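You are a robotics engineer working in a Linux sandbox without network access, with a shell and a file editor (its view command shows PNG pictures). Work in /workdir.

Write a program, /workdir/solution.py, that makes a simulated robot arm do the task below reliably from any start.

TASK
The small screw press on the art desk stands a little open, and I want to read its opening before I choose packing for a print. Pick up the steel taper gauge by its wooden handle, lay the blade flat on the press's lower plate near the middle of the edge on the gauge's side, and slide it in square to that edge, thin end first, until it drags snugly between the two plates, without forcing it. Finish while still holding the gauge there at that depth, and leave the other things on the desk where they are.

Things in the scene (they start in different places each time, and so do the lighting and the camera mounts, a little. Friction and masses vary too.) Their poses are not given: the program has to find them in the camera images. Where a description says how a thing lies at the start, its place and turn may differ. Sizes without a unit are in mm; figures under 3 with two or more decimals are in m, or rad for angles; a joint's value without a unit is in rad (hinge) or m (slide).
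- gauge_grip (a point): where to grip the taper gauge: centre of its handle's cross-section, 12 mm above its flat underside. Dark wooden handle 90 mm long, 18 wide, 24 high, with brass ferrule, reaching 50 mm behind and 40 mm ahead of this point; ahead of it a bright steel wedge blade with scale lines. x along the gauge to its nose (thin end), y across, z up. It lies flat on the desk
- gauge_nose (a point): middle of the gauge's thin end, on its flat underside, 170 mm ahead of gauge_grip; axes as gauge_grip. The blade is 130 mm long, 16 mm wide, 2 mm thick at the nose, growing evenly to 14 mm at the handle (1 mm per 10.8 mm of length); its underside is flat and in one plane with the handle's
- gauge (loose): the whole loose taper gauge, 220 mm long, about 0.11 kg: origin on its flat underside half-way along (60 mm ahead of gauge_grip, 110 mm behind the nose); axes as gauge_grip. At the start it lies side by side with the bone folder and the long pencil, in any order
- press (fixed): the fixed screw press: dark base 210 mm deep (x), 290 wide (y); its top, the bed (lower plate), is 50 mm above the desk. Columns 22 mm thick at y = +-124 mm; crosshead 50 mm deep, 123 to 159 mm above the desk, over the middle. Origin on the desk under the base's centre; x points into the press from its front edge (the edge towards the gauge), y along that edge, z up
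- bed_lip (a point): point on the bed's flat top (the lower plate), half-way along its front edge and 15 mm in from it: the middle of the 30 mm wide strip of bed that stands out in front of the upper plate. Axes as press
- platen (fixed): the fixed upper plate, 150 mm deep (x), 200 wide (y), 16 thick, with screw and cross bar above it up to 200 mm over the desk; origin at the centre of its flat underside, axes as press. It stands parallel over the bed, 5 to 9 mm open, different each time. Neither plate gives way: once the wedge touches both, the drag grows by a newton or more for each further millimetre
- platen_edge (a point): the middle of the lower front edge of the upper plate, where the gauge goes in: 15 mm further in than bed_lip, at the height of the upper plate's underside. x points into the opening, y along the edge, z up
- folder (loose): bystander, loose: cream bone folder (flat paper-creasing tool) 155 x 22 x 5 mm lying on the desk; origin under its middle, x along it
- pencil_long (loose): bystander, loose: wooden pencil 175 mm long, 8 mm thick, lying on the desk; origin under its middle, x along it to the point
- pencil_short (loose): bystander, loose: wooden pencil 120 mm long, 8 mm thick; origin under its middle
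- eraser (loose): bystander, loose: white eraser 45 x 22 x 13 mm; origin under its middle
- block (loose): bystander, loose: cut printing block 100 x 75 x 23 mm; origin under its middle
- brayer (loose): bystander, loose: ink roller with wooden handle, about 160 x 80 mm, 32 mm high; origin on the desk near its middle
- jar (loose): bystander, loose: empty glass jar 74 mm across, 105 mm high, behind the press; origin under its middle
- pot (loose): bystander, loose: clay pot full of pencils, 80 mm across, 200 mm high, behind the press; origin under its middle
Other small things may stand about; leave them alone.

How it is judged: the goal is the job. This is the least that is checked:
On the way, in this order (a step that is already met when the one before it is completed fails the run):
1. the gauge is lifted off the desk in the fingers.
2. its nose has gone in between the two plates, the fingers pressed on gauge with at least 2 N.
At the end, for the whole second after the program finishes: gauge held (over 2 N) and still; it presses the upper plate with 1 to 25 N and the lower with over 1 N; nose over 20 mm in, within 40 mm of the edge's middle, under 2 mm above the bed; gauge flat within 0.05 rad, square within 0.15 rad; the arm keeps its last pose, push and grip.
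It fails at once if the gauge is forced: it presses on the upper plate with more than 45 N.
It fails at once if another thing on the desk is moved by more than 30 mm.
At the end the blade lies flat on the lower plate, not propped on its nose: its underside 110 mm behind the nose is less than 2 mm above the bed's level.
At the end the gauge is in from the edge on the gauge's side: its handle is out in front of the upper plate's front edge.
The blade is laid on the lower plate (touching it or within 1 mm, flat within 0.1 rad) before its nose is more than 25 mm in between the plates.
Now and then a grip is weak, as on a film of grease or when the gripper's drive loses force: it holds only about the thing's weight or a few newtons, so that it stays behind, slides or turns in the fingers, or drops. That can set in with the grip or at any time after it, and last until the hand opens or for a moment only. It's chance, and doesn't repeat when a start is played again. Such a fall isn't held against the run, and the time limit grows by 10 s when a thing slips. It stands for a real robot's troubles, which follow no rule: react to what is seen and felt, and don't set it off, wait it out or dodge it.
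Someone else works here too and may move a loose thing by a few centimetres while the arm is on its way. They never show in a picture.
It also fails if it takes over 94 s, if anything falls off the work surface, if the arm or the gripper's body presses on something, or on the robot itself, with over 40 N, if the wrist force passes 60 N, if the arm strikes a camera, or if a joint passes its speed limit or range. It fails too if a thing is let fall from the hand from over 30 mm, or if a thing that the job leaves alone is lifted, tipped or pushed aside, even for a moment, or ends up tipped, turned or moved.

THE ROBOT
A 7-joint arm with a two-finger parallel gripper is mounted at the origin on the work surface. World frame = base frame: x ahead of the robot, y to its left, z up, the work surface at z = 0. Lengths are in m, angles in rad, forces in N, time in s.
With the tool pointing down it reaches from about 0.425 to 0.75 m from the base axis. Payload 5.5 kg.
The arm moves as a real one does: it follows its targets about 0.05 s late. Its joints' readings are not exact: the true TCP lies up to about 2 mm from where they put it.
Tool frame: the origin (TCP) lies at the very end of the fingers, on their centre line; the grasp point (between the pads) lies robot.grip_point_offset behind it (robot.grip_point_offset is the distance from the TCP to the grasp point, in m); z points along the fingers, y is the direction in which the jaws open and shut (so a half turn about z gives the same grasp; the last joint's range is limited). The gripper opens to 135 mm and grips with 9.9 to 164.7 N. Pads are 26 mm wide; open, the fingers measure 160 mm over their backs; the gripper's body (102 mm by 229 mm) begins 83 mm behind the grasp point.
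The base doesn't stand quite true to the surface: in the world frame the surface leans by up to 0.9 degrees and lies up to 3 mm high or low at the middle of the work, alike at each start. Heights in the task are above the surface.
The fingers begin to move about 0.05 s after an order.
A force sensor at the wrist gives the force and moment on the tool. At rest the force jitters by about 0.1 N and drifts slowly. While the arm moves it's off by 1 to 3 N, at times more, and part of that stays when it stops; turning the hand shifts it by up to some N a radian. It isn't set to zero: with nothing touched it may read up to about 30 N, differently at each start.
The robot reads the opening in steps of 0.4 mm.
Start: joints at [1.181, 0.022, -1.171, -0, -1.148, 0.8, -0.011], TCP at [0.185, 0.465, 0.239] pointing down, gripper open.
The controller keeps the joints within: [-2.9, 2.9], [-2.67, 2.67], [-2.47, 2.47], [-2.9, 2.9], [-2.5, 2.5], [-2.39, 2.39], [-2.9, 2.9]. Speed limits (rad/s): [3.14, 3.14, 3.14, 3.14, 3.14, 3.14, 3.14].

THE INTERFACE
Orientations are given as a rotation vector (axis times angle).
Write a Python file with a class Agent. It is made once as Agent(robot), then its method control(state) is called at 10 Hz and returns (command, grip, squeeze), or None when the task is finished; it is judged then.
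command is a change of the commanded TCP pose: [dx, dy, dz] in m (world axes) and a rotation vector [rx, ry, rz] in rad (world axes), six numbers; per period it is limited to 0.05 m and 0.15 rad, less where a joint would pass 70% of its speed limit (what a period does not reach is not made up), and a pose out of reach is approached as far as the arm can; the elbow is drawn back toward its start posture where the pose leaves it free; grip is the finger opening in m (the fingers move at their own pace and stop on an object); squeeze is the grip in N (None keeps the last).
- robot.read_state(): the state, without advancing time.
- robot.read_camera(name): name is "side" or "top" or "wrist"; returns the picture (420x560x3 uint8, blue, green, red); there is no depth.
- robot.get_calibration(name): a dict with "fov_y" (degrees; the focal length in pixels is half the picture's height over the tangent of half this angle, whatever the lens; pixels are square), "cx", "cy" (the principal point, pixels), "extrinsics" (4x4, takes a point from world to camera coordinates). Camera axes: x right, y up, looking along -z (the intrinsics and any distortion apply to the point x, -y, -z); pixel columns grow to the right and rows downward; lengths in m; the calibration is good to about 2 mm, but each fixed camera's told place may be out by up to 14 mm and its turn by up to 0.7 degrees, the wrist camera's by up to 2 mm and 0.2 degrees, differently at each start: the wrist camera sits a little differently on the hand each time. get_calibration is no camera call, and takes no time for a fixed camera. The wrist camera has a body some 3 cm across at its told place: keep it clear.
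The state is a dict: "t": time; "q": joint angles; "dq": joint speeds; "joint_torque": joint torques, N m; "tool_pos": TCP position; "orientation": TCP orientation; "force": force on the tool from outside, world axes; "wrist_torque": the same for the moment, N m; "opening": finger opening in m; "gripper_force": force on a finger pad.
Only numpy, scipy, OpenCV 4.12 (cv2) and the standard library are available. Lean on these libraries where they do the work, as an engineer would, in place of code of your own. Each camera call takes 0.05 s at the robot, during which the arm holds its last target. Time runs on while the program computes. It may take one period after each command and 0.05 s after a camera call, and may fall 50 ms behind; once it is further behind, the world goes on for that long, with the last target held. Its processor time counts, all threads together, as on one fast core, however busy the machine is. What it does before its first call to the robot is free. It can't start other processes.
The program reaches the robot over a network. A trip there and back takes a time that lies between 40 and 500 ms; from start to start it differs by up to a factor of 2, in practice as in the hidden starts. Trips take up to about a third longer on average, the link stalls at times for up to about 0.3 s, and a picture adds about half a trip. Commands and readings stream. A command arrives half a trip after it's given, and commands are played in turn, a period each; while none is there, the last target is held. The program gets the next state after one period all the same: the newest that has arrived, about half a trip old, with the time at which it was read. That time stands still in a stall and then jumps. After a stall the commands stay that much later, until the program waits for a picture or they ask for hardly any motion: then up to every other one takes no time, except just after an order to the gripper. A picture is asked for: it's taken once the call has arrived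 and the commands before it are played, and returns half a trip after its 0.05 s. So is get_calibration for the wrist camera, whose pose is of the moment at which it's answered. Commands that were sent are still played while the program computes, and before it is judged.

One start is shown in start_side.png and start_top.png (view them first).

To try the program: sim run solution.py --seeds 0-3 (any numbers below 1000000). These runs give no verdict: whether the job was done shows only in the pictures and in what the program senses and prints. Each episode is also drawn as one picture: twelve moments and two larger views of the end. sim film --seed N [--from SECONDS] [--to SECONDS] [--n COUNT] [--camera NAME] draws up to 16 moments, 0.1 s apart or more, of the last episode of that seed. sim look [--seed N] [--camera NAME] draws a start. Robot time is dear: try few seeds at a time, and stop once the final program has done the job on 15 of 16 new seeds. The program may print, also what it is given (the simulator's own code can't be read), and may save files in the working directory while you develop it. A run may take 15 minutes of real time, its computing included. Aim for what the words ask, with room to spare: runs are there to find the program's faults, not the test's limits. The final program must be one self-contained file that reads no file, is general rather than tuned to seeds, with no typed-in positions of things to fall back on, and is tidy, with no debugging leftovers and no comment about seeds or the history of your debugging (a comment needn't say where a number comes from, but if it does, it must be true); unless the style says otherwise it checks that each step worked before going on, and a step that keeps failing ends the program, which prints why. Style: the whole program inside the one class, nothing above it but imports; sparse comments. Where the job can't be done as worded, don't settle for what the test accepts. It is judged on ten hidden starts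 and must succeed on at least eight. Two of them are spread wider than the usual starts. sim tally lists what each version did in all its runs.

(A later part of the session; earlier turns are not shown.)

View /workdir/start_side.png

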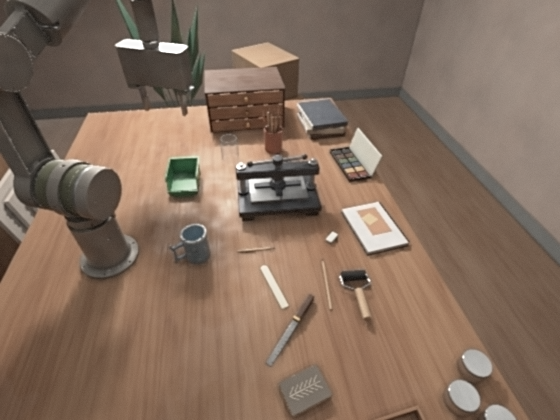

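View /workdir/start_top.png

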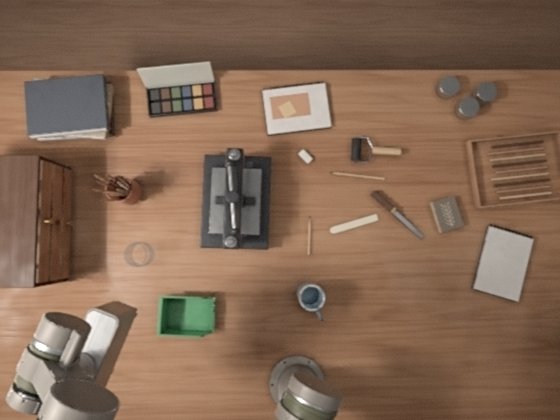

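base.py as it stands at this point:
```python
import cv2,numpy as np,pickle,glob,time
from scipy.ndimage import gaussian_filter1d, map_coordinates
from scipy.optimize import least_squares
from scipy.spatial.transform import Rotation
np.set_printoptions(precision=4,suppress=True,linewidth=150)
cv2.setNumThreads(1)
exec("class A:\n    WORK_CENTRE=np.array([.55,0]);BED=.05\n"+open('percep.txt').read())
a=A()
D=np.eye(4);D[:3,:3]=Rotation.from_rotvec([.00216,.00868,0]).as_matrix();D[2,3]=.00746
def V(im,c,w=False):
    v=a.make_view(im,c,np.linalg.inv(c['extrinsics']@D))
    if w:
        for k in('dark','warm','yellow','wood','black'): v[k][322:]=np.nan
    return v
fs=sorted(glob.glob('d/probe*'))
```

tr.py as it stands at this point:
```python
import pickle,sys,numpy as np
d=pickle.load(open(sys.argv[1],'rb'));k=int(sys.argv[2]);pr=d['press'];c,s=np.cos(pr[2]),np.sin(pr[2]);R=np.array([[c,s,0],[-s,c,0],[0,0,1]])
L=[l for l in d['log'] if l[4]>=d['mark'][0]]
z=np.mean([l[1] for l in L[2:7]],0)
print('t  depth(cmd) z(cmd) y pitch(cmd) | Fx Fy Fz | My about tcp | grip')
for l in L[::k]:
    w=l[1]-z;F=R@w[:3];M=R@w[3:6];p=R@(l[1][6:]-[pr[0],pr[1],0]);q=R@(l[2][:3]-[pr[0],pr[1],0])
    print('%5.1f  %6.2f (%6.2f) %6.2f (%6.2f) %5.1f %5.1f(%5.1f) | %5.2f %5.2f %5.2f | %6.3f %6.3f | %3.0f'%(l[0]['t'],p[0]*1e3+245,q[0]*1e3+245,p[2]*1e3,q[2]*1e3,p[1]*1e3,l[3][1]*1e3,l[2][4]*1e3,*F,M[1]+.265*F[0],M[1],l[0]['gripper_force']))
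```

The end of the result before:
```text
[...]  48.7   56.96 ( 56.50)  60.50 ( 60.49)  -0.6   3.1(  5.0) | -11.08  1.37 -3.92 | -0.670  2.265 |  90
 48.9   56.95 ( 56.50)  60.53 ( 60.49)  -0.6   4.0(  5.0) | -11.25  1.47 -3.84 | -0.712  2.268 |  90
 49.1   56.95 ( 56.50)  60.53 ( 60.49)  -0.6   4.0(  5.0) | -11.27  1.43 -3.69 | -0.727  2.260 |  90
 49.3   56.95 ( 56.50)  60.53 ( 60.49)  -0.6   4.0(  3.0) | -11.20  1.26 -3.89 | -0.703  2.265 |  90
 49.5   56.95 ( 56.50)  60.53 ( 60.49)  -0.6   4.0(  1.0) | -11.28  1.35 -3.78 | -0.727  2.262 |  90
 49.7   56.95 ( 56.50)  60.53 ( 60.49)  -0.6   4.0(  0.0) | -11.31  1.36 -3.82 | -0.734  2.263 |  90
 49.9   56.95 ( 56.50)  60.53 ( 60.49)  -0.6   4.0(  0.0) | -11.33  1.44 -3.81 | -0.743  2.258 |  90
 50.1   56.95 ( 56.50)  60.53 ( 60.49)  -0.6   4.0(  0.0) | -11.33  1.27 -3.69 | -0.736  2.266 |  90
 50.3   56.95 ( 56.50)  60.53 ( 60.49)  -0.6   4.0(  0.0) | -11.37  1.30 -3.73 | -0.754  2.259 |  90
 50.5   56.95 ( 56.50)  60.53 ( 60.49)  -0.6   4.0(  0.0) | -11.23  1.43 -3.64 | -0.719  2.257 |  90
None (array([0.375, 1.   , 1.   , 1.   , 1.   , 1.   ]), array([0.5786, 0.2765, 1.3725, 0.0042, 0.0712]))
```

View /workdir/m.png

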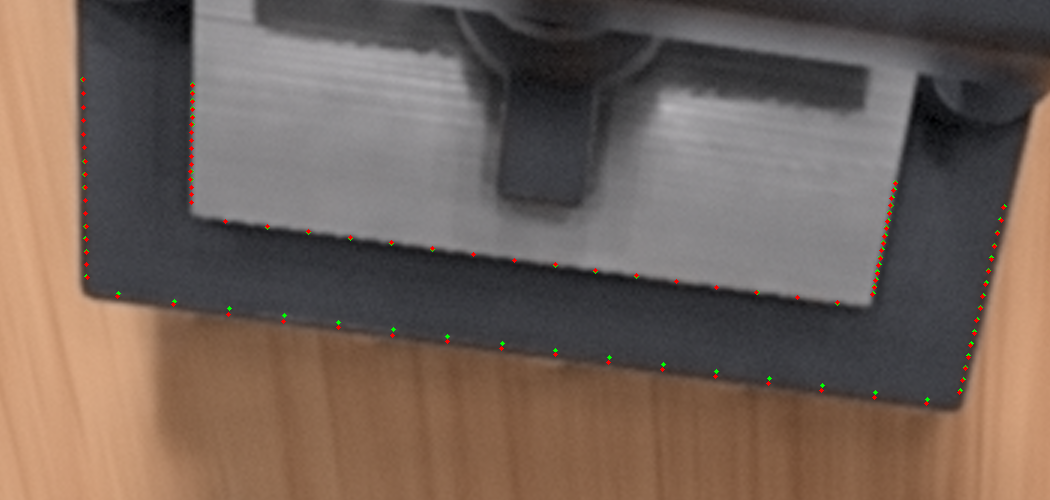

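```bash
cd /workdir; cat > t7.py <<'E'
import pickle,cv2,numpy as np
np.set_printoptions(precision=2,suppress=True,linewidth=170)
d=pickle.load(open('d/run_22461921.pkl','rb'))
L=d['log']
q0=[l for l in L if l[0]['t']>21][0][0]['q']
for l in L:
    t=l[0]['t']
    if 21<t<25.5 or 31.5<t<33: print('%.2f'%t,(l[0]['q']-q0)*1e3,l[0]['joint_torque'][:6])
for l in L:
    t=l[0]['t']
    if 10.8<t<15.5: print('%.2f'%t,l[1][:6],l[1][6:]*1e3,l[2][:3]*1e3,l[3][1]*1e3,l[0]['gripper_force'],l[0]['opening'])
im=[p[0][:330,225:305] for p in d['pics'][3:]]
d=pickle.load(open('d/run_22459138.pkl','rb'))
im+=[p[0][:330,225:305] for p in d['pics'][3:]]
cv2.imwrite('m.png',cv2.resize(np.hstack(im),None,fx=3,fy=3,interpolation=cv2.INTER_CUBIC))
E
python3 t7.py
```

View /workdir/m.png

```text
21.12 [0. 0. 0. 0. 0. 0. 0.] [ -9.44 -57.11  23.56  -3.62   0.91  -5.15]
21.23 [ 0.   -0.    0.   -0.01  0.   -0.    0.  ] [ -9.43 -57.11  23.57  -3.67   0.95  -5.1 ]
21.32 [ 0.   -0.   -0.   -0.   -0.   -0.01  0.  ] [ -9.34 -57.22  23.41  -3.71   1.07  -5.17]
21.42 [ 0.   -0.    0.   -0.    0.   -0.    0.01] [ -9.45 -57.03  23.49  -3.65   1.02  -5.1 ]
21.50 [ 0. -0. -0. -0. -0. -0.  0.] [ -9.47 -57.17  23.5   -3.66   0.94  -5.03]
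21.58 [ 0. -0.  0. -0. -0.  0.  0.] [ -9.51 -57.26  23.37  -3.63   0.95  -5.18]
21.72 [ 0. -0. -0. -0. -0. -0.  0.] [ -9.43 -57.2   23.5   -3.7    0.91  -5.05]
21.82 [-0.   -0.    0.    0.    0.   -0.    0.01] [ -9.48 -57.2   23.38  -3.61   1.06  -5.08]
21.88 [ 0.01 -0.   -0.    0.   -0.   -0.    0.  ] [ -8.82 -57.87  23.27  -3.65   0.9   -5.22]
22.02 [ 0.   -0.   -0.   -0.   -0.   -0.    0.01] [ -6.21 -60.8   21.88  -3.6    0.63  -5.19]
22.12 [ 0.01 -0.    0.   -0.   -0.   -0.    0.01] [ -4.68 -62.57  21.07  -3.63   0.43  -5.32]
22.21 [ 0.   -0.    0.    0.01 -0.   -0.    0.01] [ -3.35 -64.23  20.38  -3.55   0.13  -5.32]
22.32 [-0.   -0.   -0.75  0.    0.02 -0.02  1.04] [ -1.63 -66.08  23.02  -3.6   -0.04  -5.49]
22.37 [-0.   -0.01 -0.93  0.    0.02 -0.03  1.15] [ -0.89 -66.98  22.65  -3.64  -0.12  -5.42]
22.52 [-0.   -0.01 -1.29 -0.    0.03 -0.03  1.9 ] [  1.52 -69.92  22.33  -3.52  -0.48  -5.61]
22.62 [-0.   -0.02 -1.5  -0.    0.03 -0.02  2.34] [  3.03 -71.69  22.34  -3.58  -0.74  -5.7 ]
22.72 [-0.01 -0.01 -1.69 -0.01  0.03 -0.02  2.76] [  4.37 -73.42  22.16  -3.58  -0.97  -5.72]
22.76 [-0.01 -0.02 -1.78 -0.01  0.04 -0.02  2.95] [  4.96 -74.2   22.14  -3.62  -1.1   -5.83]
22.84 [-0.01 -0.02 -1.93  0.    0.03 -0.02  3.31] [  6.26 -75.69  22.03  -3.53  -1.34  -5.77]
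23.01 [-0.01 -0.02 -2.22 -0.01  0.03 -0.02  4.04] [  8.72 -78.92  21.96  -3.63  -1.63  -5.9 ]
23.12 [-0.01 -0.01 -2.58 -0.    0.03 -0.02  4.55] [ 10.32 -81.01  22.6   -3.61  -1.99  -5.96]
23.20 [-0.   -0.01 -2.71 -0.    0.03 -0.02  4.87] [ 11.55 -82.42  22.48  -3.47  -2.09  -6.01]
23.32 [-0.   -0.01 -2.91 -0.    0.03 -0.02  5.41] [ 13.43 -84.7   22.36  -3.49  -2.43  -5.91]
23.42 [-0.01 -0.01 -3.04 -0.    0.03 -0.02  5.81] [ 14.74 -86.57  22.27  -3.47  -2.67  -6.1 ]
23.50 [ 0.18 -0.02 -3.17 -0.    0.02 -0.01  6.16] [ 12.87 -88.19  22.29  -3.45  -2.88  -5.93]
23.60 [ 0.95 -0.02 -3.35 -0.    0.03 -0.01  6.58] [ 12.42 -90.06  22.35  -3.52  -3.09  -5.96]
23.68 [ 1.41 -0.02 -3.49  0.    0.02 -0.01  6.95] [ 12.66 -91.66  22.23  -3.6   -3.32  -6.09]
23.80 [ 1.97 -0.02 -3.68 -0.    0.03 -0.02  7.51] [ 12.59 -93.83  22.2   -3.55  -3.67  -6.09]
23.92 [ 2.53 -0.31 -4.14 -0.   -0.87 -1.49  7.54] [ 12.48 -88.68  23.22  -3.44  -2.23  -4.85]
24.02 [ 3.03 -1.14 -4.31 -0.01 -1.06 -1.49  8.44] [ 12.28 -88.38  23.09  -3.46  -2.24  -5.01]
24.11 [ 3.47 -1.47 -4.52  0.   -1.16 -1.5   8.88] [ 12.27 -88.72  23.19  -3.54  -2.26  -4.92]
24.22 [ 3.97 -1.79 -4.74 -0.   -1.31 -1.5   9.4 ] [ 12.23 -88.87  23.21  -3.52  -2.29  -4.89]
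24.32 [ 4.47 -2.1  -4.97 -0.   -1.47 -1.5   9.9 ] [ 12.25 -88.88  23.32  -3.49  -2.29  -4.99]
24.38 [ 4.74 -2.25 -5.1  -0.01 -1.55 -1.5  10.17] [ 12.26 -88.97  23.3   -3.5   -2.33  -4.99]
24.51 [ 5.32 -2.58 -5.4  -0.   -1.72 -1.5  10.74] [ 12.23 -89.    23.42  -3.53  -2.26  -5.19]
24.62 [ 5.86 -2.89 -5.7  -0.01 -1.86 -1.5  11.27] [ 12.24 -89.04  23.47  -3.55  -2.2   -5.21]
24.72 [ 6.28 -3.14 -5.93 -0.   -1.98 -1.5  11.69] [ 12.13 -89.08  23.42  -3.52  -2.39  -5.3 ]
24.80 [ 6.66 -3.36 -6.14 -0.01 -2.09 -1.5  12.07] [ 12.2  -89.06  23.43  -3.48  -2.35  -5.3 ]
24.86 [ 6.93 -3.52 -6.29 -0.   -2.15 -1.5  12.34] [ 12.19 -89.12  23.49  -3.48  -2.36  -5.36]
24.95 [ 7.35 -3.76 -6.54 -0.   -2.27 -1.5  12.76] [ 12.16 -89.19  23.45  -3.48  -2.41  -5.5 ]
25.12 [ 8.15 -4.21 -7.   -0.01 -2.49 -1.5  13.55] [ 12.12 -89.04  23.57  -3.36  -2.32  -5.67]
25.20 [ 8.5  -4.41 -7.2  -0.01 -2.57 -1.5  13.9 ] [ 12.15 -89.22  23.63  -3.46  -2.32  -5.68]
25.32 [ 9.07 -4.74 -7.53 -0.01 -2.73 -1.5  14.47] [ 12.1  -89.23  23.61  -3.45  -2.26  -5.83]
25.42 [ 9.49 -4.98 -7.77 -0.01 -2.84 -1.5  14.88] [ 12.18 -89.32  23.6   -3.42  -2.35  -5.97]
31.52 [ 37.71 -20.06 -24.23  -0.01  -9.35 -10.46  43.06] [ 11.99 -88.88  23.98  -3.02  -2.22  -4.85]
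31.61 [ 38.1  -20.25 -24.45  -0.01  -9.44 -10.57  43.45] [ 12.05 -89.    23.95  -3.11  -2.26  -4.87]
31.73 [ 38.65 -20.53 -24.76  -0.01  -9.55 -10.7   43.98] [ 12.01 -88.85  23.96  -2.9   -2.27  -4.76]
31.82 [ 39.07 -20.74 -24.99  -0.01  -9.64 -10.82  44.41] [ 12.03 -88.97  24.03  -3.04  -2.23  -4.87]
31.92 [ 39.53 -20.97 -25.25  -0.    -9.74 -10.94  44.88] [ 11.97 -88.98  23.96  -3.02  -2.22  -4.78]
31.99 [ 39.94 -21.21 -25.47  -0.01  -9.83 -11.04  45.28] [ 12.91 -90.    24.31  -2.73  -2.4   -4.78]
32.08 [ 41.27 -22.1  -25.74  -0.01 -10.2  -11.06  45.99] [ 12.12 -89.72  24.47  -2.39  -2.12  -4.84]
32.21 [ 44.07 -23.75 -26.17  -0.01 -10.72 -11.06  46.88] [ 11.51 -90.46  25.14  -1.64  -2.04  -4.93]
32.33 [ 46.02 -24.78 -26.52  -0.01 -10.99 -11.06  47.57] [ 11.33 -91.05  25.57  -0.98  -1.99  -4.94]
32.41 [ 47.   -25.31 -26.73  -0.02 -11.13 -11.06  48.02] [ 11.24 -91.24  25.83  -0.55  -1.99  -5.06]
32.51 [ 47.86 -25.8  -26.96  -0.02 -11.26 -11.06  48.54] [ 11.25 -91.47  25.98  -0.02  -2.02  -5.29]
32.58 [ 48.29 -26.05 -27.12  -0.01 -11.33 -11.06  48.88] [ 11.24 -91.52  26.05   0.5   -1.9   -5.53]
32.65 [ 48.7  -26.3  -27.32  -0.01 -11.4  -11.06  49.25] [ 11.39 -91.66  26.16   0.86  -1.93  -5.74]
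32.74 [ 49.13 -26.56 -27.61  -0.01 -11.5  -11.43  49.65] [ 11.38 -91.62  26.25   1.48  -1.72  -5.17]
32.92 [ 49.9  -27.   -28.15  -0.02 -11.58 -12.75  50.57] [ 11.35 -91.58  25.95   2.36  -1.85  -4.74]
10.98 [ 1.31 -7.16 -3.35 -0.01 -0.05  0.11] [ 644.91 -118.23   44.82] [ 644.81 -118.85   30.57] 0.4312431225428348 0.0 0.050141
11.10 [ 1.36 -7.16 -3.32 -0.   -0.06  0.1 ] [ 644.91 -118.23   44.82] [ 644.7  -119.24   18.43] 0.43138481033522247 0.0 0.050141
11.22 [ 1.18 -7.03 -3.09 -0.   -0.03  0.11] [ 644.91 -118.24   44.82] [ 644.6  -119.56    8.26] 0.4282752571944659 0.0 0.050141
11.32 [ 1.86 -6.88 -2.   -0.01 -0.12  0.11] [ 646.33 -118.51   43.67] [ 644.56 -119.7     4.  ] 1.883062305068739 0.0 0.041847
11.43 [ 1.11 -7.45 -5.33  0.   -0.03  0.11] [ 645.54 -118.36   34.48] [ 644.56 -119.7     4.  ] 1.487591105012065 0.0 0.036569
11.53 [ 1.47 -8.   -3.38 -0.01 -0.06  0.1 ] [ 645.29 -118.32   23.55] [ 644.56 -119.7     4.  ] 1.1753729287808934 0.0 0.036192
11.62 [ 1.13 -7.87 -4.14 -0.02 -0.08  0.1 ] [ 644.92 -118.25   11.79] [ 644.56 -119.7     4.  ] 0.8040886167370864 0.0 0.036192
11.72 [ 0.98 -7.85 -3.58  0.   -0.03  0.11] [ 644.5  -118.18    5.88] [ 644.56 -119.7     4.  ] 0.4077185282398421 0.0 0.035815
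11.80 [ 1.   -7.39 -4.13 -0.   -0.06  0.11] [ 644.66 -118.21    4.1 ] [ 644.56 -119.7     4.  ] 0.5218971959988217 0.0 0.035815
11.91 [ 1.01 -7.37 -3.58 -0.01 -0.05  0.11] [ 644.68 -118.21    4.12] [ 644.56 -119.7     4.  ] 0.5380506308305666 0.0 0.035815
12.03 [ 1.13 -7.58 -3.56 -0.01 -0.05  0.11] [ 644.68 -118.21    4.12] [ 644.56 -119.7     4.  ] 0.5408373582918014 0.0 0.033553
12.12 [ 0.77 -7.43 -2.79 -0.11 -0.3   0.1 ] [ 644.61 -118.68    4.13] [ 644.56 -119.7     4.  ] 0.5577799216152091 1.1561393737792969 0.01885
12.22 [ 1.43 -6.96 -2.76  0.11 -0.08  0.1 ] [ 644.52 -119.13    4.13] [ 644.56 -119.7     4.  ] 0.5659849076609103 89.9929940700531 0.017719
12.27 [ 1.27 -6.95 -2.88  0.1  -0.08  0.1 ] [ 644.49 -119.29    4.13] [ 644.56 -119.7     4.  ] 0.5649957007374251 89.9929690361023 0.017719
12.34 [ 2.32 -7.14  3.66  0.02 -0.36  0.09] [ 645.04 -119.79    4.12] [ 644.56 -119.7     9.19] 1.2075557245343482 89.99228954315186 0.017719
13.01 [ 2.37 -7.18  3.54  0.02 -0.36  0.09] [ 645.04 -119.79    4.12] [ 644.56 -119.7    18.81] 1.2051052511945493 89.99329090118408 0.017719
13.11 [ 2.41 -7.1   3.61  0.03 -0.36  0.08] [ 645.04 -119.79    4.12] [ 644.56 -119.7    24.  ] 1.2077772236120943 89.99345898628235 0.017719
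13.19 [ 2.43 -7.14  3.45  0.02 -0.36  0.09] [ 645.04 -119.79    4.11] [ 644.56 -119.7    24.  ] 1.2078349709430114 89.993155002594 0.017719
13.26 [ 0.83 -7.1  -5.1   0.01 -0.02  0.1 ] [ 644.84 -119.75    4.35] [ 644.56 -119.7    24.  ] 1.0373371036334067 89.99174952507019 0.017719
13.38 [ 1.17 -7.02 -4.98  0.02 -0.07  0.1 ] [ 644.97 -118.98   23.96] [ 644.56 -119.7    28.68] 2.1253316786460363 89.99393463134766 0.017719
14.03 [ 1.31 -7.26 -4.89  0.02 -0.07  0.1 ] [ 644.96 -118.98   24.23] [ 644.56 -119.7    39.84] 2.177289740912469 89.991774559021 0.017719
14.12 [ 1.83 -7.07 -3.92  0.04 -0.17  0.11] [ 644.94 -118.98   24.38] [ 644.56 -119.7    53.16] 2.1989849654746596 90.406494140625 0.017719
14.20 [ 1.41 -7.1  -4.67  0.01 -0.08  0.11] [ 644.65 -118.93   24.34] [ 644.56 -119.7    64.32] 1.9932042902595093 89.99817967414856 0.017719
14.31 [ 2.29 -7.31 -6.04 -0.01 -0.19  0.11] [ 644.62 -118.91   24.54] [ 644.56 -119.7    69.  ] 1.9342119307654837 90.00242471694946 0.017719
14.43 [ 1.32 -7.3  -6.39  0.01 -0.06  0.11] [ 644.23 -118.84   31.06] [ 644.5  -119.59   69.  ] 1.5944521191086913 89.99849796295166 0.017719
14.51 [ 1.13 -6.82 -5.64  0.01 -0.07  0.11] [ 644.52 -118.89   41.04] [ 644.34 -119.26   69.  ] 1.8493972103594825 89.99863743782043 0.017719
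14.62 [ 1.16 -6.98 -3.88  0.02 -0.07  0.11] [ 645.03 -118.98   55.87] [ 644.08 -118.75   69.  ] 2.3412399415752017 90.00032544136047 0.017719
14.73 [ 1.04 -7.43 -2.85  0.01 -0.06  0.11] [ 645.31 -119.03   67.6 ] [ 643.72 -118.05   69.  ] 2.661337959188659 90.00019669532776 0.017719
14.80 [ 1.28 -7.46 -3.25  0.01 -0.07  0.11] [ 645.28 -119.03   70.2 ] [ 643.29 -117.19   69.  ] 2.6154250558581005 90.00019311904907 0.017719
14.93 [ 0.64 -7.15 -4.62  0.02 -0.05  0.11] [ 645.08 -118.98   70.47] [ 642.77 -116.19   69.  ] 2.4754560239275136 89.99982476234436 0.017719
15.00 [ 1.42 -7.86 -4.16  0.01 -0.07  0.13] [ 645.08 -118.99   70.47] [ 642.19 -115.06   69.  ] 2.489007067663751 90.00015020370483 0.017719
15.10 [ 1.17 -8.31 -3.99 -0.01 -0.11  0.12] [ 645.05 -118.98   70.81] [ 641.55 -113.81   69.  ] 2.633217506381458 89.998379945755 0.017719
15.23 [ 0.83 -7.19 -5.07  0.01 -0.07  0.12] [ 644.84 -118.93   72.21] [ 640.86 -112.48   69.  ] 3.1866238796056656 89.99713897705078 0.017719
15.32 [ 1.22 -7.13 -5.24  0.   -0.07  0.12] [ 644.81 -118.93   73.19] [ 640.12 -111.06   69.  ] 3.7724315323897084 89.99752163887024 0.017719
15.43 [ 0.91 -7.74 -3.75 -0.   -0.07  0.12] [ 643.94 -118.76   73.88] [ 639.34 -109.59   69.  ] 3.7987468235787247 89.99433875083923 0.017719
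```

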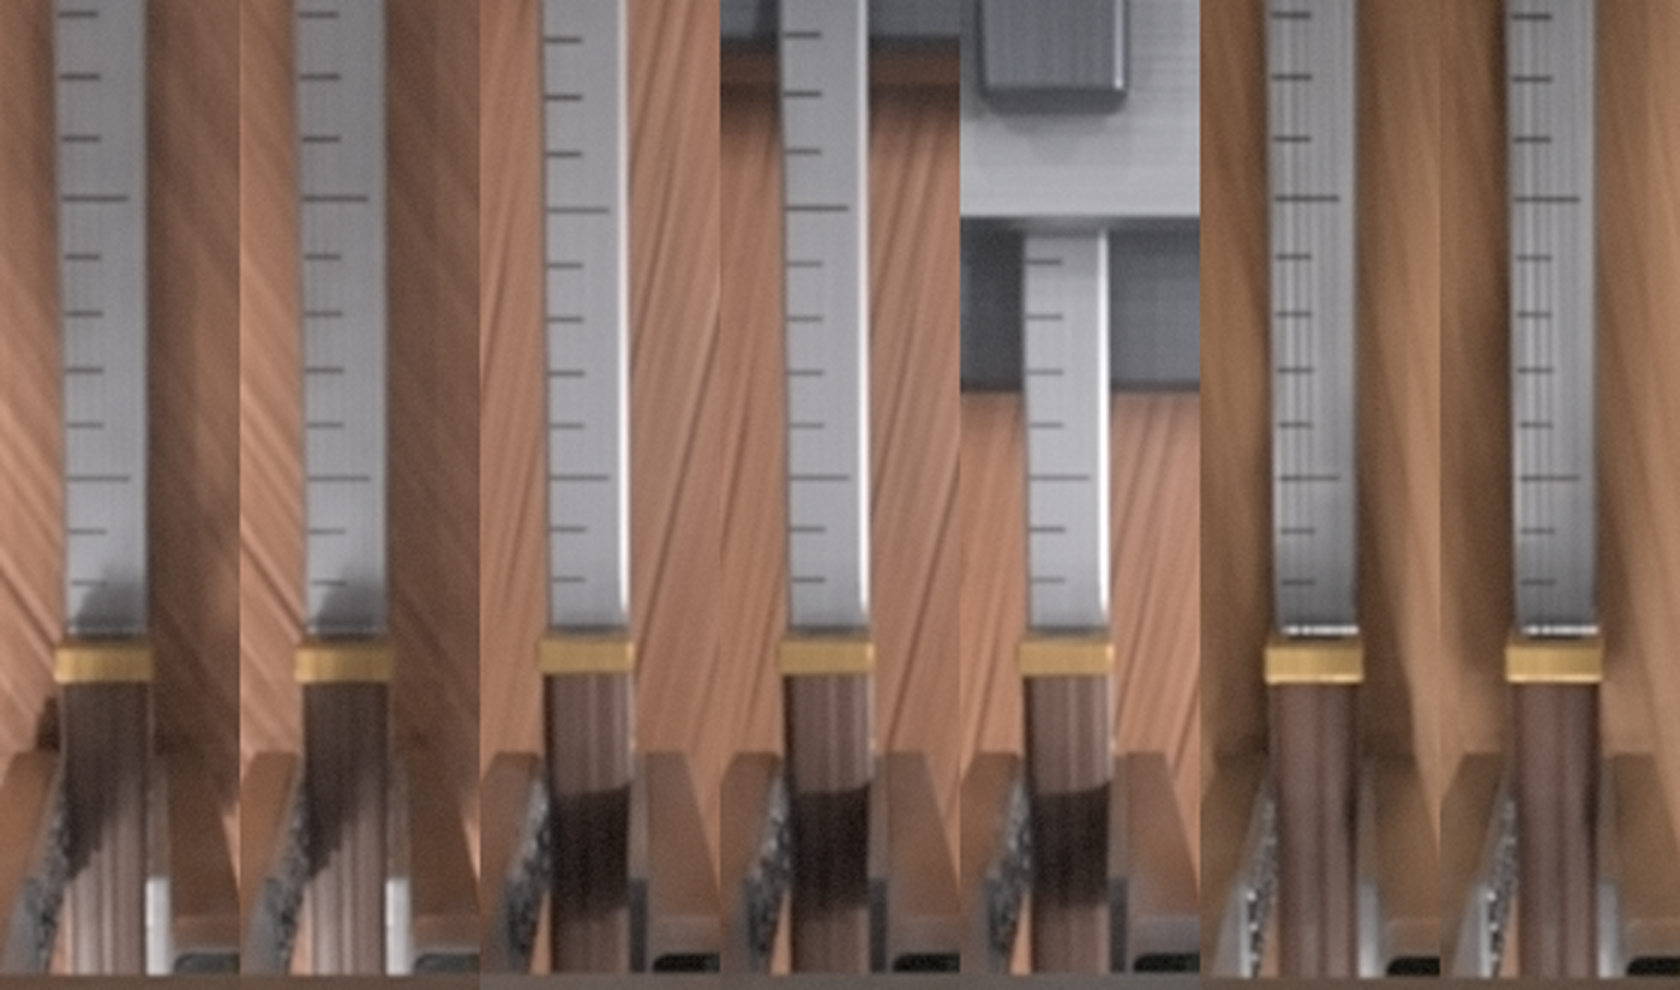

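```bash
cd /workdir; cat > hold.txt <<'E'

    def marks(self, view, seats, length):
        """Scale lines and ferrule as seen if the gauge sat in the hand at each (slide, drop, pitch)."""
        slide, drop, pitch = np.atleast_2d(seats).T[:, :, None]
        blade, ferrule = np.arange(0.048, length, 0.0004), np.arange(0.02, 0.046, 0.0004)
        profiles = []
        for feature, x, z in (("lines", blade, 0.002 + (0.17 - blade) * self.TAPER), ("brass", ferrule, 0.024)):
            z = z - self.PIVOT
            local = np.stack(np.broadcast_arrays(slide + x * np.cos(pitch) + z * np.sin(pitch), 0.003,
                                                 self.PIVOT - drop + z * np.cos(pitch) - x * np.sin(pitch)), -1)
            points = view["hand"] @ self.seen_seat
            profile = np.nan_to_num(self.sample(view, feature, local @ points[:3, :3].T + points[:3, 3]))
            profile -= profile.mean(1, keepdims=True)
            profiles.append(profile / (np.linalg.norm(profile, axis=1, keepdims=True) + 1e-6))
        return profiles

    def find_seat(self, view, length=0.142):
        """(slide, drop, pitch) of the gauge in the fingers relative to its first, flat grip, or None."""
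        reference = self.marks(self.flat_view, np.zeros(3), length)

        def likeness(seats):
            lines, brass = self.marks(view, seats, length)
            return 0.7 * lines @ reference[0][0] + 0.3 * brass @ reference[1][0]

        grid = np.mgrid[-0.018:0.018:0.0008, 0:1, -0.15:0.7:0.015].reshape(3, -1).T
        start, unit = grid[likeness(grid).argmax()], np.array([0.0005, 0.002, 0.01])
        best = minimize(lambda s: self.PRIOR * s[1] ** 2 - likeness(s)[0], start, method="Nelder-Mead",
                        options={"initial_simplex": np.vstack([start, start + np.diag(unit)]),
                                 "xatol": 1e-4, "fatol": 1e-4})
        self.q = -best.fun
        return best.x if -best.fun > 0.55 else None
E
cat > t8.py <<'E'
from base import *
from scipy.optimize import minimize
exec("class B(A):\n    TAPER=12/130;PIVOT=.015;PRIOR=0\n"+open('hold.txt').read())
b=B()
def W(p):
    im,P,st,pose=p
    v=V(im,dict(fov_y=60,cx=0,cy=0,extrinsics=np.eye(4)),1);v['P']=P
    T=np.eye(4);T[:3,:3]=Rotation.from_rotvec(st['orientation']).as_matrix();T[:3,3]=st['tool_pos'];v['hand']=np.linalg.inv(D)@T
    g=cv2.blur(im[...,1].astype(np.float32),(7,1));g=np.log(g+5)
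    v['lines']=np.clip(cv2.GaussianBlur(g,(1,0),0,sigmaY=3)-cv2.GaussianBlur(g,(1,0),0,sigmaY=1),-.1,.1)
    v['brass']=np.nan_to_num(v['yellow'])
    return v
for f,g in (('d/run_22461921.pkl',[0.6443,-0.1205,4.1477]),('d/run_22459138.pkl',[0.5422,-0.193,4.5096])):
    d=pickle.load(open(f,'rb'));b.flat_view=W(d['pics'][3])
    G=np.eye(4);G[:3,:3]=Rotation.from_euler('z',g[2]).as_matrix();G[:2,3]=g[:2]
    b.seen_seat=np.linalg.inv(b.flat_view['hand'])@G
    for pr in (0,200):
      b.PRIOR=pr
      for i,p in enumerate(d['pics'][2:]):
        t=time.time();s=b.find_seat(W(p),.142 if i<5 else .105);print(pr,i,s,b.q,s is not None and s[1]+.17*s[2],time.time()-t)
d=pickle.load(open('d/run_22462775.pkl','rb'))
for p in d['pics'][3:]: print(b.find_seat(W(p)),b.q)
d=pickle.load(open('d/run_22461921.pkl','rb'))
for l in d['log']:
    t=l[0]['t']
    if 15.5<t<19.5: print('%.2f'%t,l[1][:6],l[1][6:]*1e3,l[0]['gripper_force'],l[0]['opening'])
E
python3 t8.py
```

```text
0 0 [ 0.0005  0.0412 -0.0049] 0.96462082862854 0.04037201759808587 0.14822983741760254
0 1 [-0.  0. -0.] 0.9999973773956299 -8.585962050035842e-07 0.09532976150512695
0 2 [-0.      0.0004 -0.0014] 0.9946932792663574 0.00012528711445378688 0.09627914428710938
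0 3 [-0.0001  0.0023  0.0521] 0.9845945835113525 0.011138045970249689 0.09967923164367676
0 4 [-0.0001  0.0026  0.0389] 0.9787061214447021 0.00918667936312334 0.09241890907287598
0 5 [-0.0003  0.0046  0.0031] 0.978357195854187 0.005133591951001253 0.07641434669494629
200 0 [0.0021 0.0229 0.1216] 0.763945052318302 0.043542960246850726 0.08915233612060547
200 1 [-0.      0.     -0.0001] 0.9999970150044997 -6.215448848695007e-06 0.09407162666320801
200 2 [-0.      0.0003 -0.0007] 0.9946725092939425 0.0001575673080083395 0.09401392936706543
200 3 [-0.0001  0.0017  0.0562] 0.9838180839305312 0.011254122516621386 0.0889899730682373
200 4 [-0.0001  0.0019  0.0437] 0.977714579519183 0.009365994316677373 0.0902397632598877
200 5 [-0.      0.0019  0.0336] 0.9765828123736677 0.007629973069543078 0.07313799858093262
0 0 None 0.3947961926460266 False 0.09718847274780273
0 1 [-0.  0. -0.] 0.9999974966049194 -2.747112643362937e-06 0.09017205238342285
0 2 [ 0.     -0.0002  0.0065] 0.9940319061279297 0.000892156167349541 0.09215879440307617
200 0 None 0.39467127415011444 False 0.08190202713012695
200 1 [ 0.     -0.      0.0001] 0.9999972932973785 6.669930748121895e-06 0.08791160583496094
200 2 [-0.     -0.0002  0.0062] 0.9940240901035822 0.000879068456623508 0.08657383918762207
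[-0.0021 -0.0004 -0.0037] 0.9780818799538596
[-0.0009  0.0137  0.0435] 0.9236894521396809
None 0.478380595017168
None 0.366833348801121
None 0.4430528384991362
15.52 [ 0.7382 -7.3484 -4.4286 -0.033  -0.0771  0.1279] [ 642.7368 -118.3283   73.842 ] 89.99521851539612 0.017719
15.62 [ 0.428  -7.7104 -4.616  -0.0167 -0.0834  0.1278] [ 641.3707 -117.0249   73.8324] 89.99559044837952 0.017719
15.72 [ 0.5603 -7.3349 -4.8912 -0.0214 -0.083   0.1209] [ 639.8044 -115.3912   73.8297] 89.99346971511841 0.017719
15.83 [ 0.6572 -7.7668 -4.7194 -0.0335 -0.0903  0.1274] [ 638.7158 -113.7215   73.8182] 89.99221086502075 0.017719
15.93 [ 0.8071 -7.1548 -4.2116 -0.0414 -0.0843  0.1143] [ 638.2689 -112.34     73.8345] 89.99424934387207 0.017719
15.99 [ 0.3717 -7.8731 -4.4548 -0.04   -0.0814  0.1209] [ 637.7157 -111.2712   73.8346] 89.99255418777466 0.017719
16.05 [ 0.2947 -7.566  -4.7474 -0.0401 -0.0786  0.109 ] [ 637.2461 -110.3288   73.8313] 89.99182105064392 0.017719
16.18 [-0.3885 -6.7956 -4.295  -0.0463 -0.0734  0.1018] [ 636.173  -108.1527   73.8305] 89.9921178817749 0.017719
16.26 [ 0.4367 -6.8379 -4.4704 -0.057  -0.071   0.0925] [ 635.5602 -106.9201   73.8289] 89.99237895011902 0.017719
16.35 [-0.0398 -7.7403 -4.5159 -0.0636 -0.0715  0.0963] [ 634.8161 -105.4319   73.8294] 89.99253630638123 0.017719
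16.52 [-0.3094 -7.0842 -4.4151 -0.0476 -0.0562  0.0724] [ 633.4793 -102.8022   73.8304] 89.99280095100403 0.017719
16.62 [ 0.5877 -6.8768 -4.3434 -0.0674 -0.0524  0.0553] [ 632.7013 -101.2934   73.8325] 89.99484658241272 0.017719
16.73 [ 0.0913 -6.4881 -4.4732 -0.0684 -0.0386  0.0488] [631.8971 -99.7499  73.8262] 89.99530792236328 0.017719
16.83 [ 0.3308 -6.4541 -4.9609 -0.0748 -0.0352  0.038 ] [631.1401 -98.3224  73.8314] 89.99568700790405 0.017719
16.93 [ 0.5558 -6.8526 -4.2346 -0.074  -0.0386  0.0231] [630.5473 -97.2035  73.8287] 89.99637722969055 0.017719
17.03 [ 0.5987 -6.8526 -4.1403 -0.0749 -0.0279  0.0076] [629.9097 -96.03    73.8368] 89.99708533287048 0.017719
17.10 [ 0.0857 -6.3866 -4.7255 -0.0639 -0.0303 -0.0001] [629.5543 -95.3732  73.8328] 89.99832272529602 0.017719
17.20 [ 0.155  -6.1742 -4.8889 -0.0687 -0.0205 -0.0046] [629.088  -94.5256  73.8312] 89.99933123588562 0.017719
17.28 [ 0.4582 -6.9746 -4.4386 -0.0724 -0.0206  0.0028] [628.7675 -93.9497  73.8335] 90.00030040740967 0.017719
17.41 [ 0.2437 -6.2246 -4.2958 -0.0622 -0.0213 -0.0107] [629.0417 -88.9919  69.8512] 90.00007152557373 0.017719
18.00 [ 0.1384 -6.1571 -4.1494 -0.0565 -0.0162 -0.0078] [629.0194 -89.207   69.7245] 90.00054359436035 0.017719
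18.14 [ 0.2325 -6.5885 -4.4259 -0.0761 -0.0192 -0.0136] [628.9498 -90.0097  69.6363] 90.00168800354004 0.017719
18.23 [ 0.4357 -7.5088 -3.9511 -0.1809 -0.0506 -0.013 ] [628.9586 -89.9668  69.5705] 90.00096201896667 0.017719
18.30 [ 0.8182 -6.8465 -4.2333 -0.1167 -0.0509 -0.0189] [628.8002 -88.4009  69.2254] 89.9998676776886 0.017719
18.43 [-0.5318 -4.9894 -4.3757  0.1184  0.064  -0.0151] [626.6198 -79.5396  67.4342] 90.00046133995056 0.017719
18.49 [-0.2205 -6.7869 -3.9714 -0.1225 -0.0228 -0.0037] [625.1669 -73.3479  66.2283] 90.00036120414734 0.017719
18.62 [ 0.4793 -7.5035  0.0361  0.562   0.1106 -0.0317] [620.7192 -53.9958  63.0044] 90.00021457672119 0.017719
19.19 [ 0.7306 -7.3744  0.131   0.5612  0.108  -0.0252] [620.7183 -53.9932  63.0022] 90.0004255771637 0.017719
19.24 [ 0.6936 -7.2801  0.1144  0.5648  0.1186 -0.0297] [620.7168 -53.994   63.0012] 90.00178813934326 0.017719
19.40 [ 0.7308 -7.4346  0.1082  0.5603  0.1071 -0.0321] [620.7189 -53.9918  63.0034] 89.99876618385315 0.017719
```

```bash
cd /workdir; cat > t9.py <<'E'
import pickle,numpy as np
np.set_printoptions(precision=2,suppress=True,linewidth=170)
d=pickle.load(open('d/run_22462775.pkl','rb'))
for l in d['log']:
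    t=l[0]['t']
    if 10.2<t<13.2: print('%.2f'%t,l[1][:6],l[1][6:]*1e3,l[2][:3]*1e3,l[3],round(l[0]['gripper_force'],1),l[0]['opening'])
E
python3 t9.py; python3 tr.py d/run_22462775.pkl 8
```

```text
10.22 [  3.58   5.79 -12.66   0.17  -0.28  -0.06] [ 600.4  -185.38   26.71] [ 599.02 -184.68    4.  ] [1.43 0.   3.13] 0.0 0.036192
10.33 [  4.31   5.76 -14.69   0.19  -0.26  -0.06] [ 599.56 -185.09   12.14] [ 599.02 -184.68    4.  ] [1.43 0.   3.14] 0.0 0.036192
10.43 [  4.16   5.99 -14.21   0.19  -0.27  -0.06] [ 599.07 -184.94    5.8 ] [ 599.02 -184.68    4.  ] [1.43 0.   3.14] 0.0 0.035815
10.53 [  4.07   6.15 -13.05   0.19  -0.27  -0.07] [ 598.97 -184.9     4.72] [ 599.02 -184.68    4.  ] [1.43 0.   3.14] 0.0 0.035815
10.62 [  4.01   6.09 -12.86   0.21  -0.27  -0.07] [ 598.9  -184.88    4.53] [ 599.02 -184.68    4.  ] [1.43 0.   3.14] 0.0 0.035815
10.72 [  4.09   6.   -12.65   0.19  -0.27  -0.07] [ 598.81 -184.86    4.31] [ 599.02 -184.68    4.  ] [ 1.43  0.   -3.14] 0.0 0.030537
10.79 [ 3.26  5.49 -8.37  0.1   0.37  0.51] [ 598.72 -184.83    4.21] [ 599.02 -184.68    4.  ] [ 1.43  0.   -3.14] 46.9 0.017719
10.90 [  3.81   6.3  -10.3    0.33  -0.25  -0.06] [ 598.78 -184.84    4.21] [ 599.02 -184.68    4.  ] [ 1.43  0.   -3.14] 90.0 0.017719
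11.00 [  3.78   6.04 -12.57   0.2   -0.23  -0.06] [ 598.98 -184.91    3.5 ] [ 599.02 -184.68    9.19] [ 1.43  0.   -3.14] 21.3 0.018096
11.80 [  3.99   5.73 -12.51   0.11  -0.24  -0.07] [ 599.02 -184.79    3.5 ] [ 599.02 -184.68   18.81] [ 1.43  0.   -3.14] 6.2 0.018096
11.89 [  4.55   5.5  -12.65   0.13  -0.34  -0.08] [ 598.69 -184.28    3.45] [ 599.02 -184.68   24.  ] [ 1.43  0.   -3.14] 6.2 0.018096
12.00 [  4.36   5.61 -12.59   0.1   -0.33  -0.07] [ 598.54 -184.04    3.41] [ 599.02 -184.68   24.  ] [ 1.43  0.   -3.14] 6.2 0.018096
12.10 [  4.02   5.93 -13.6    0.2   -0.24  -0.06] [ 598.87 -184.06    3.82] [ 599.02 -184.68   24.  ] [ 1.43  0.   -3.14] 6.2 0.018096
12.20 [  4.27   6.06 -12.82   0.2   -0.28  -0.07] [ 599.83 -184.98   24.83] [ 599.02 -184.68   28.68] [1.43 0.   3.14] 6.2 0.018096
12.97 [  4.43   5.85 -12.89   0.19  -0.29  -0.07] [ 599.93 -185.01   25.07] [ 599.02 -184.68   39.84] [1.43 0.   3.14] 0.0 0.000377
13.06 [  4.43   5.83 -12.93   0.2   -0.28  -0.07] [ 599.98 -185.02   25.2 ] [ 599.02 -184.68   53.16] [1.43 0.   3.14] 0.0 0.000377
13.12 [  4.39   5.89 -12.87   0.19  -0.28  -0.07] [ 600.   -185.03   25.26] [ 599.02 -184.68   64.32] [1.43 0.   3.14] 0.0 0.000377
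t  depth(cmd) z(cmd) y pitch(cmd) | Fx Fy Fz | My about tcp | grip
 16.3   -7.05 ( -8.00)  62.49 ( 62.00)  -0.7   1.0(  0.0) | -0.15  0.07 -0.03 | -0.036  0.004 |   0
 17.8   -7.20 ( -8.00)  62.64 ( 61.40)  -0.3   1.2(  0.0) | -0.01  0.15 -0.29 | -0.001  0.001 |   0
 18.6   -6.75 ( -8.00)  62.84 ( 59.80)  -1.5   0.9(  0.0) | -0.14  0.00  0.15 | -0.037  0.001 |   0
 19.3   -7.91 ( -8.00)  59.72 ( 58.20)   0.3   1.4(  0.0) |  0.19 -0.19 -0.10 |  0.039 -0.012 |   0
 20.2   -8.06 ( -8.00)  58.17 ( 56.60)   0.7   1.6(  0.0) |  0.40 -0.17  0.35 |  0.086 -0.019 |   0
 21.0   -7.78 ( -8.00)  56.75 ( 55.00)  -0.1   1.3(  0.0) |  0.21 -0.21  0.24 |  0.044 -0.012 |   0
 21.8   -7.73 ( -8.00)  55.47 ( 53.40)  -0.3   1.2(  0.0) |  0.83 -0.06  0.03 |  0.200 -0.020 |   0
 22.6   -7.68 ( -8.00)  54.30 ( 51.80)  -0.4   1.1(  0.0) |  0.52 -0.15  0.22 |  0.110 -0.029 |   0
 23.3   -7.78 ( -8.00)  51.95 ( 50.20)  -0.1   1.2(  0.0) |  0.38  0.09  0.32 |  0.089 -0.013 |   0
 24.1   -7.80 ( -8.00)  50.57 ( 48.60)  -0.1   1.3(  0.0) |  0.13 -0.05 -0.24 |  0.025 -0.010 |   0
 24.9   -7.84 ( -8.00)  48.87 ( 47.00)  -0.0   1.3(  0.0) |  0.35  0.09  0.23 |  0.074 -0.018 |   0
 25.8   -7.88 ( -8.00)  47.06 ( 45.80)   0.1   1.3(  0.0) |  0.34 -0.04  0.56 |  0.080 -0.010 |   0
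 26.6   -7.39 ( -8.00)  46.04 ( 45.80)  -0.2   1.3(  0.0) |  0.03  0.06  0.37 |  0.005 -0.002 |   0
 27.4   -7.39 ( -5.60)  46.05 ( 45.62)  -0.2   1.3(  0.0) |  0.05  0.08  0.34 |  0.006 -0.006 |   0
 28.2   -4.90 ( -3.20)  44.93 ( 45.42)   0.7   1.5(  0.0) |  0.11  0.31  0.25 |  0.016 -0.013 |   0
 28.9   -2.48 ( -0.80)  45.82 ( 45.22)  -0.6   1.1(  0.0) |  0.57  0.01  0.21 |  0.126 -0.024 |   0
 29.8    0.50 (  1.60)  45.71 ( 44.99)  -0.5   1.3(  0.0) |  0.52  0.02  0.12 |  0.117 -0.019 |   0
 30.5    2.15 (  4.00)  45.51 ( 44.79)  -0.0   1.5(  0.0) | -0.21 -0.51  0.32 | -0.028  0.028 |   0
 31.4    4.96 (  6.40)  45.30 ( 44.61)  -0.2   1.4(  0.0) |  0.14 -0.35  0.11 |  0.022 -0.015 |   0
 32.1    7.34 (  8.80)  45.12 ( 44.43)  -0.4   1.4(  0.0) |  0.28 -0.28  0.33 |  0.056 -0.018 |   0
 33.0    9.69 ( 11.20)  44.92 ( 44.26)   0.1   1.6(  0.0) |  0.04  0.30  0.59 |  0.007 -0.004 |   0
 33.8   12.84 ( 13.60)  44.74 ( 44.11)   0.1   0.3(  0.0) |  0.25 -0.06  0.17 |  0.056 -0.011 |   0
 34.6   15.23 ( 16.00)  44.58 ( 43.94)  -0.1   0.2(  0.0) |  0.01 -0.10  0.49 | -0.004 -0.006 |   0
 35.4   17.53 ( 18.40)  44.42 ( 43.76)   0.3   0.4(  0.0) |  0.10 -0.17  0.22 |  0.022 -0.005 |   0
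 36.1   19.14 ( 20.80)  44.24 ( 43.58)  -0.2   1.9(  0.0) |  0.05  0.03  0.57 |  0.006 -0.008 |   0
 37.0   21.42 ( 23.20)  44.05 ( 43.40)   0.2   2.1(  0.0) |  0.39 -0.06  0.40 |  0.087 -0.017 |   0
 37.8   23.72 ( 25.60)  43.89 ( 43.23)  -0.0   2.1(  0.0) | -0.43 -0.08  0.35 | -0.110  0.005 |   0
 38.6   26.24 ( 28.00)  43.70 ( 43.04)  -0.2   2.0(  0.0) |  0.02 -0.28  0.24 |  0.007  0.002 |   0
 39.4   28.62 ( 30.40)  43.56 ( 42.83)  -0.2   2.1(  0.0) |  0.69 -0.18  0.20 |  0.150 -0.032 |   0
 40.2   31.81 ( 32.80)  43.34 ( 42.65)  -0.1   0.5(  0.0) |  0.56  0.01  0.30 |  0.132 -0.016 |   0
 40.9   34.16 ( 35.20)  43.15 ( 42.44)  -0.4   0.5(  0.0) |  0.64  0.36  0.30 |  0.154 -0.016 |   0
 41.7   36.31 ( 37.60)  42.94 ( 42.22)   0.1   0.7(  0.0) |  0.48  0.22 -0.05 |  0.107 -0.019 |   0
 42.6   38.95 ( 40.00)  42.68 ( 41.99)  -0.0   0.7(  0.0) |  0.15 -0.18  0.13 |  0.038 -0.002 |   0
 43.4   41.01 ( 42.40)  42.46 ( 41.79)   0.4   1.0(  0.0) |  0.47 -0.14  0.20 |  0.109 -0.015 |   0
 44.1   43.46 ( 44.80)  42.25 ( 41.61)   0.2   0.9(  0.0) |  0.10 -0.13  0.08 |  0.022 -0.004 |   0
 45.0   45.53 ( 47.20)  42.13 ( 41.38)  -0.8   1.9(  0.0) |  0.18 -0.19 -0.07 |  0.036 -0.013 |   0
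 45.7   47.59 ( 49.60)  41.92 ( 41.15)  -0.4   2.2(  0.0) |  0.28 -0.03  0.10 |  0.061 -0.012 |   0
 46.6   50.17 ( 52.00)  41.65 ( 40.92)  -0.6   2.1(  0.0) | -0.06 -0.15  0.16 | -0.021 -0.005 |   0
 47.4   52.44 ( 54.40)  41.40 ( 40.72)  -0.1   2.4(  0.0) |  0.35  0.15  0.38 |  0.077 -0.016 |   0
 48.2   55.64 ( 56.80)  41.16 ( 40.51)   0.1   0.8(  0.0) | -0.03 -0.14  0.20 | -0.007 -0.000 |   0
 49.0   58.01 ( 59.20)  41.00 ( 40.32)   0.1   0.9(  0.0) |  0.46 -0.45  0.29 |  0.089 -0.032 |   0
 49.8   60.44 ( 61.60)  40.83 ( 40.15)  -0.2   0.7(  0.0) |  0.12 -0.18  0.40 |  0.025 -0.006 |   0
 50.6   62.62 ( 64.00)  40.63 ( 39.94)   0.2   1.1(  0.0) |  0.39 -0.21 -0.10 |  0.093 -0.010 |   0
 51.4   65.30 ( 66.40)  40.39 ( 39.72)   0.0   0.9(  0.0) |  0.14 -0.02 -0.01 |  0.037 -0.001 |   0
 52.1   67.28 ( 68.80)  40.17 ( 39.49)   0.5   1.3(  0.0) | -0.13  0.09 -0.18 | -0.034  0.002 |   0
 53.0   70.26 ( 71.20)  39.96 ( 39.23)  -0.2   0.9(  0.0) | -0.10 -0.23  0.02 | -0.032 -0.004 |   0
 53.8   72.30 ( 73.60)  39.69 ( 39.03)   0.3   1.2(  0.0) | -0.14  0.15 -0.07 | -0.022  0.016 |   0
 54.6   74.71 ( 76.00)  39.49 ( 38.85)   0.0   1.1(  0.0) |  0.15  0.05  0.60 |  0.030 -0.010 |   0
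 55.4   76.89 ( 78.40)  39.30 ( 38.66)   0.4   1.4(  0.0) |  0.66  0.00  0.14 |  0.145 -0.029 |   0
 56.2   79.02 ( 80.80)  39.18 ( 38.46)  -0.6   2.2(  0.0) | -0.03 -0.03 -0.08 | -0.014 -0.006 |   0
 57.0   81.21 ( 83.20)  38.94 ( 38.24)  -0.2   2.5(  0.0) | -0.13  0.12  0.30 | -0.044 -0.009 |   0
 57.8   83.68 ( 85.60)  38.75 ( 38.06)  -0.5   2.3(  0.0) |  0.11 -0.05  0.16 |  0.025 -0.005 |   0
 58.6   86.75 ( 88.00)  38.53 ( 37.88)   0.2   1.0(  0.0) |  0.51  0.05  0.43 |  0.111 -0.023 |   0
 59.4   89.31 ( 90.40)  38.35 ( 37.66)  -0.2   0.7(  0.0) |  0.54 -0.14  0.01 |  0.124 -0.018 |   0
 60.1   91.29 ( 91.00)  38.20 ( 37.61)  -0.0   0.9(  0.0) |  0.31 -0.62 -0.19 |  0.070 -0.013 |   0
 61.0   91.55 ( 91.00)  38.18 ( 37.61)  -0.0   0.9(  0.0) |  0.34 -0.55  0.00 |  0.089 -0.002 |   0
 62.4   91.57 ( 91.00)  38.22 ( 38.11)  -0.0   0.9(  0.0) |  0.18 -0.33 -0.09 |  0.036 -0.011 |   0
 63.2   91.65 ( 91.00)  38.74 ( 38.11)  -0.2   0.8(  0.0) |  0.41 -0.10  0.02 |  0.103 -0.007 |   0
 64.0   91.61 ( 91.00)  38.73 ( 37.61)  -0.1   0.9(  0.0) |  0.17 -0.07  0.11 |  0.039 -0.006 |   0
 64.8   91.61 ( 91.00)  38.73 ( 37.61)  -0.1   0.9(  3.0) |  0.22 -0.16  0.13 |  0.059  0.000 |   0
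 65.6   90.98 ( 91.00)  37.12 ( 37.61)   0.4   6.0(  5.0) |  0.38 -0.04  0.45 |  0.074 -0.026 |   0
 66.4   91.12 ( 91.00)  38.00 ( 37.61)   0.2   6.5(  0.0) |  0.34 -0.26  0.55 |  0.066 -0.026 |   0
 67.2   90.95 ( 91.00)  38.08 ( 37.61)   0.2   3.0(  0.0) |  0.37 -0.48  0.71 |  0.075 -0.023 |   0
```

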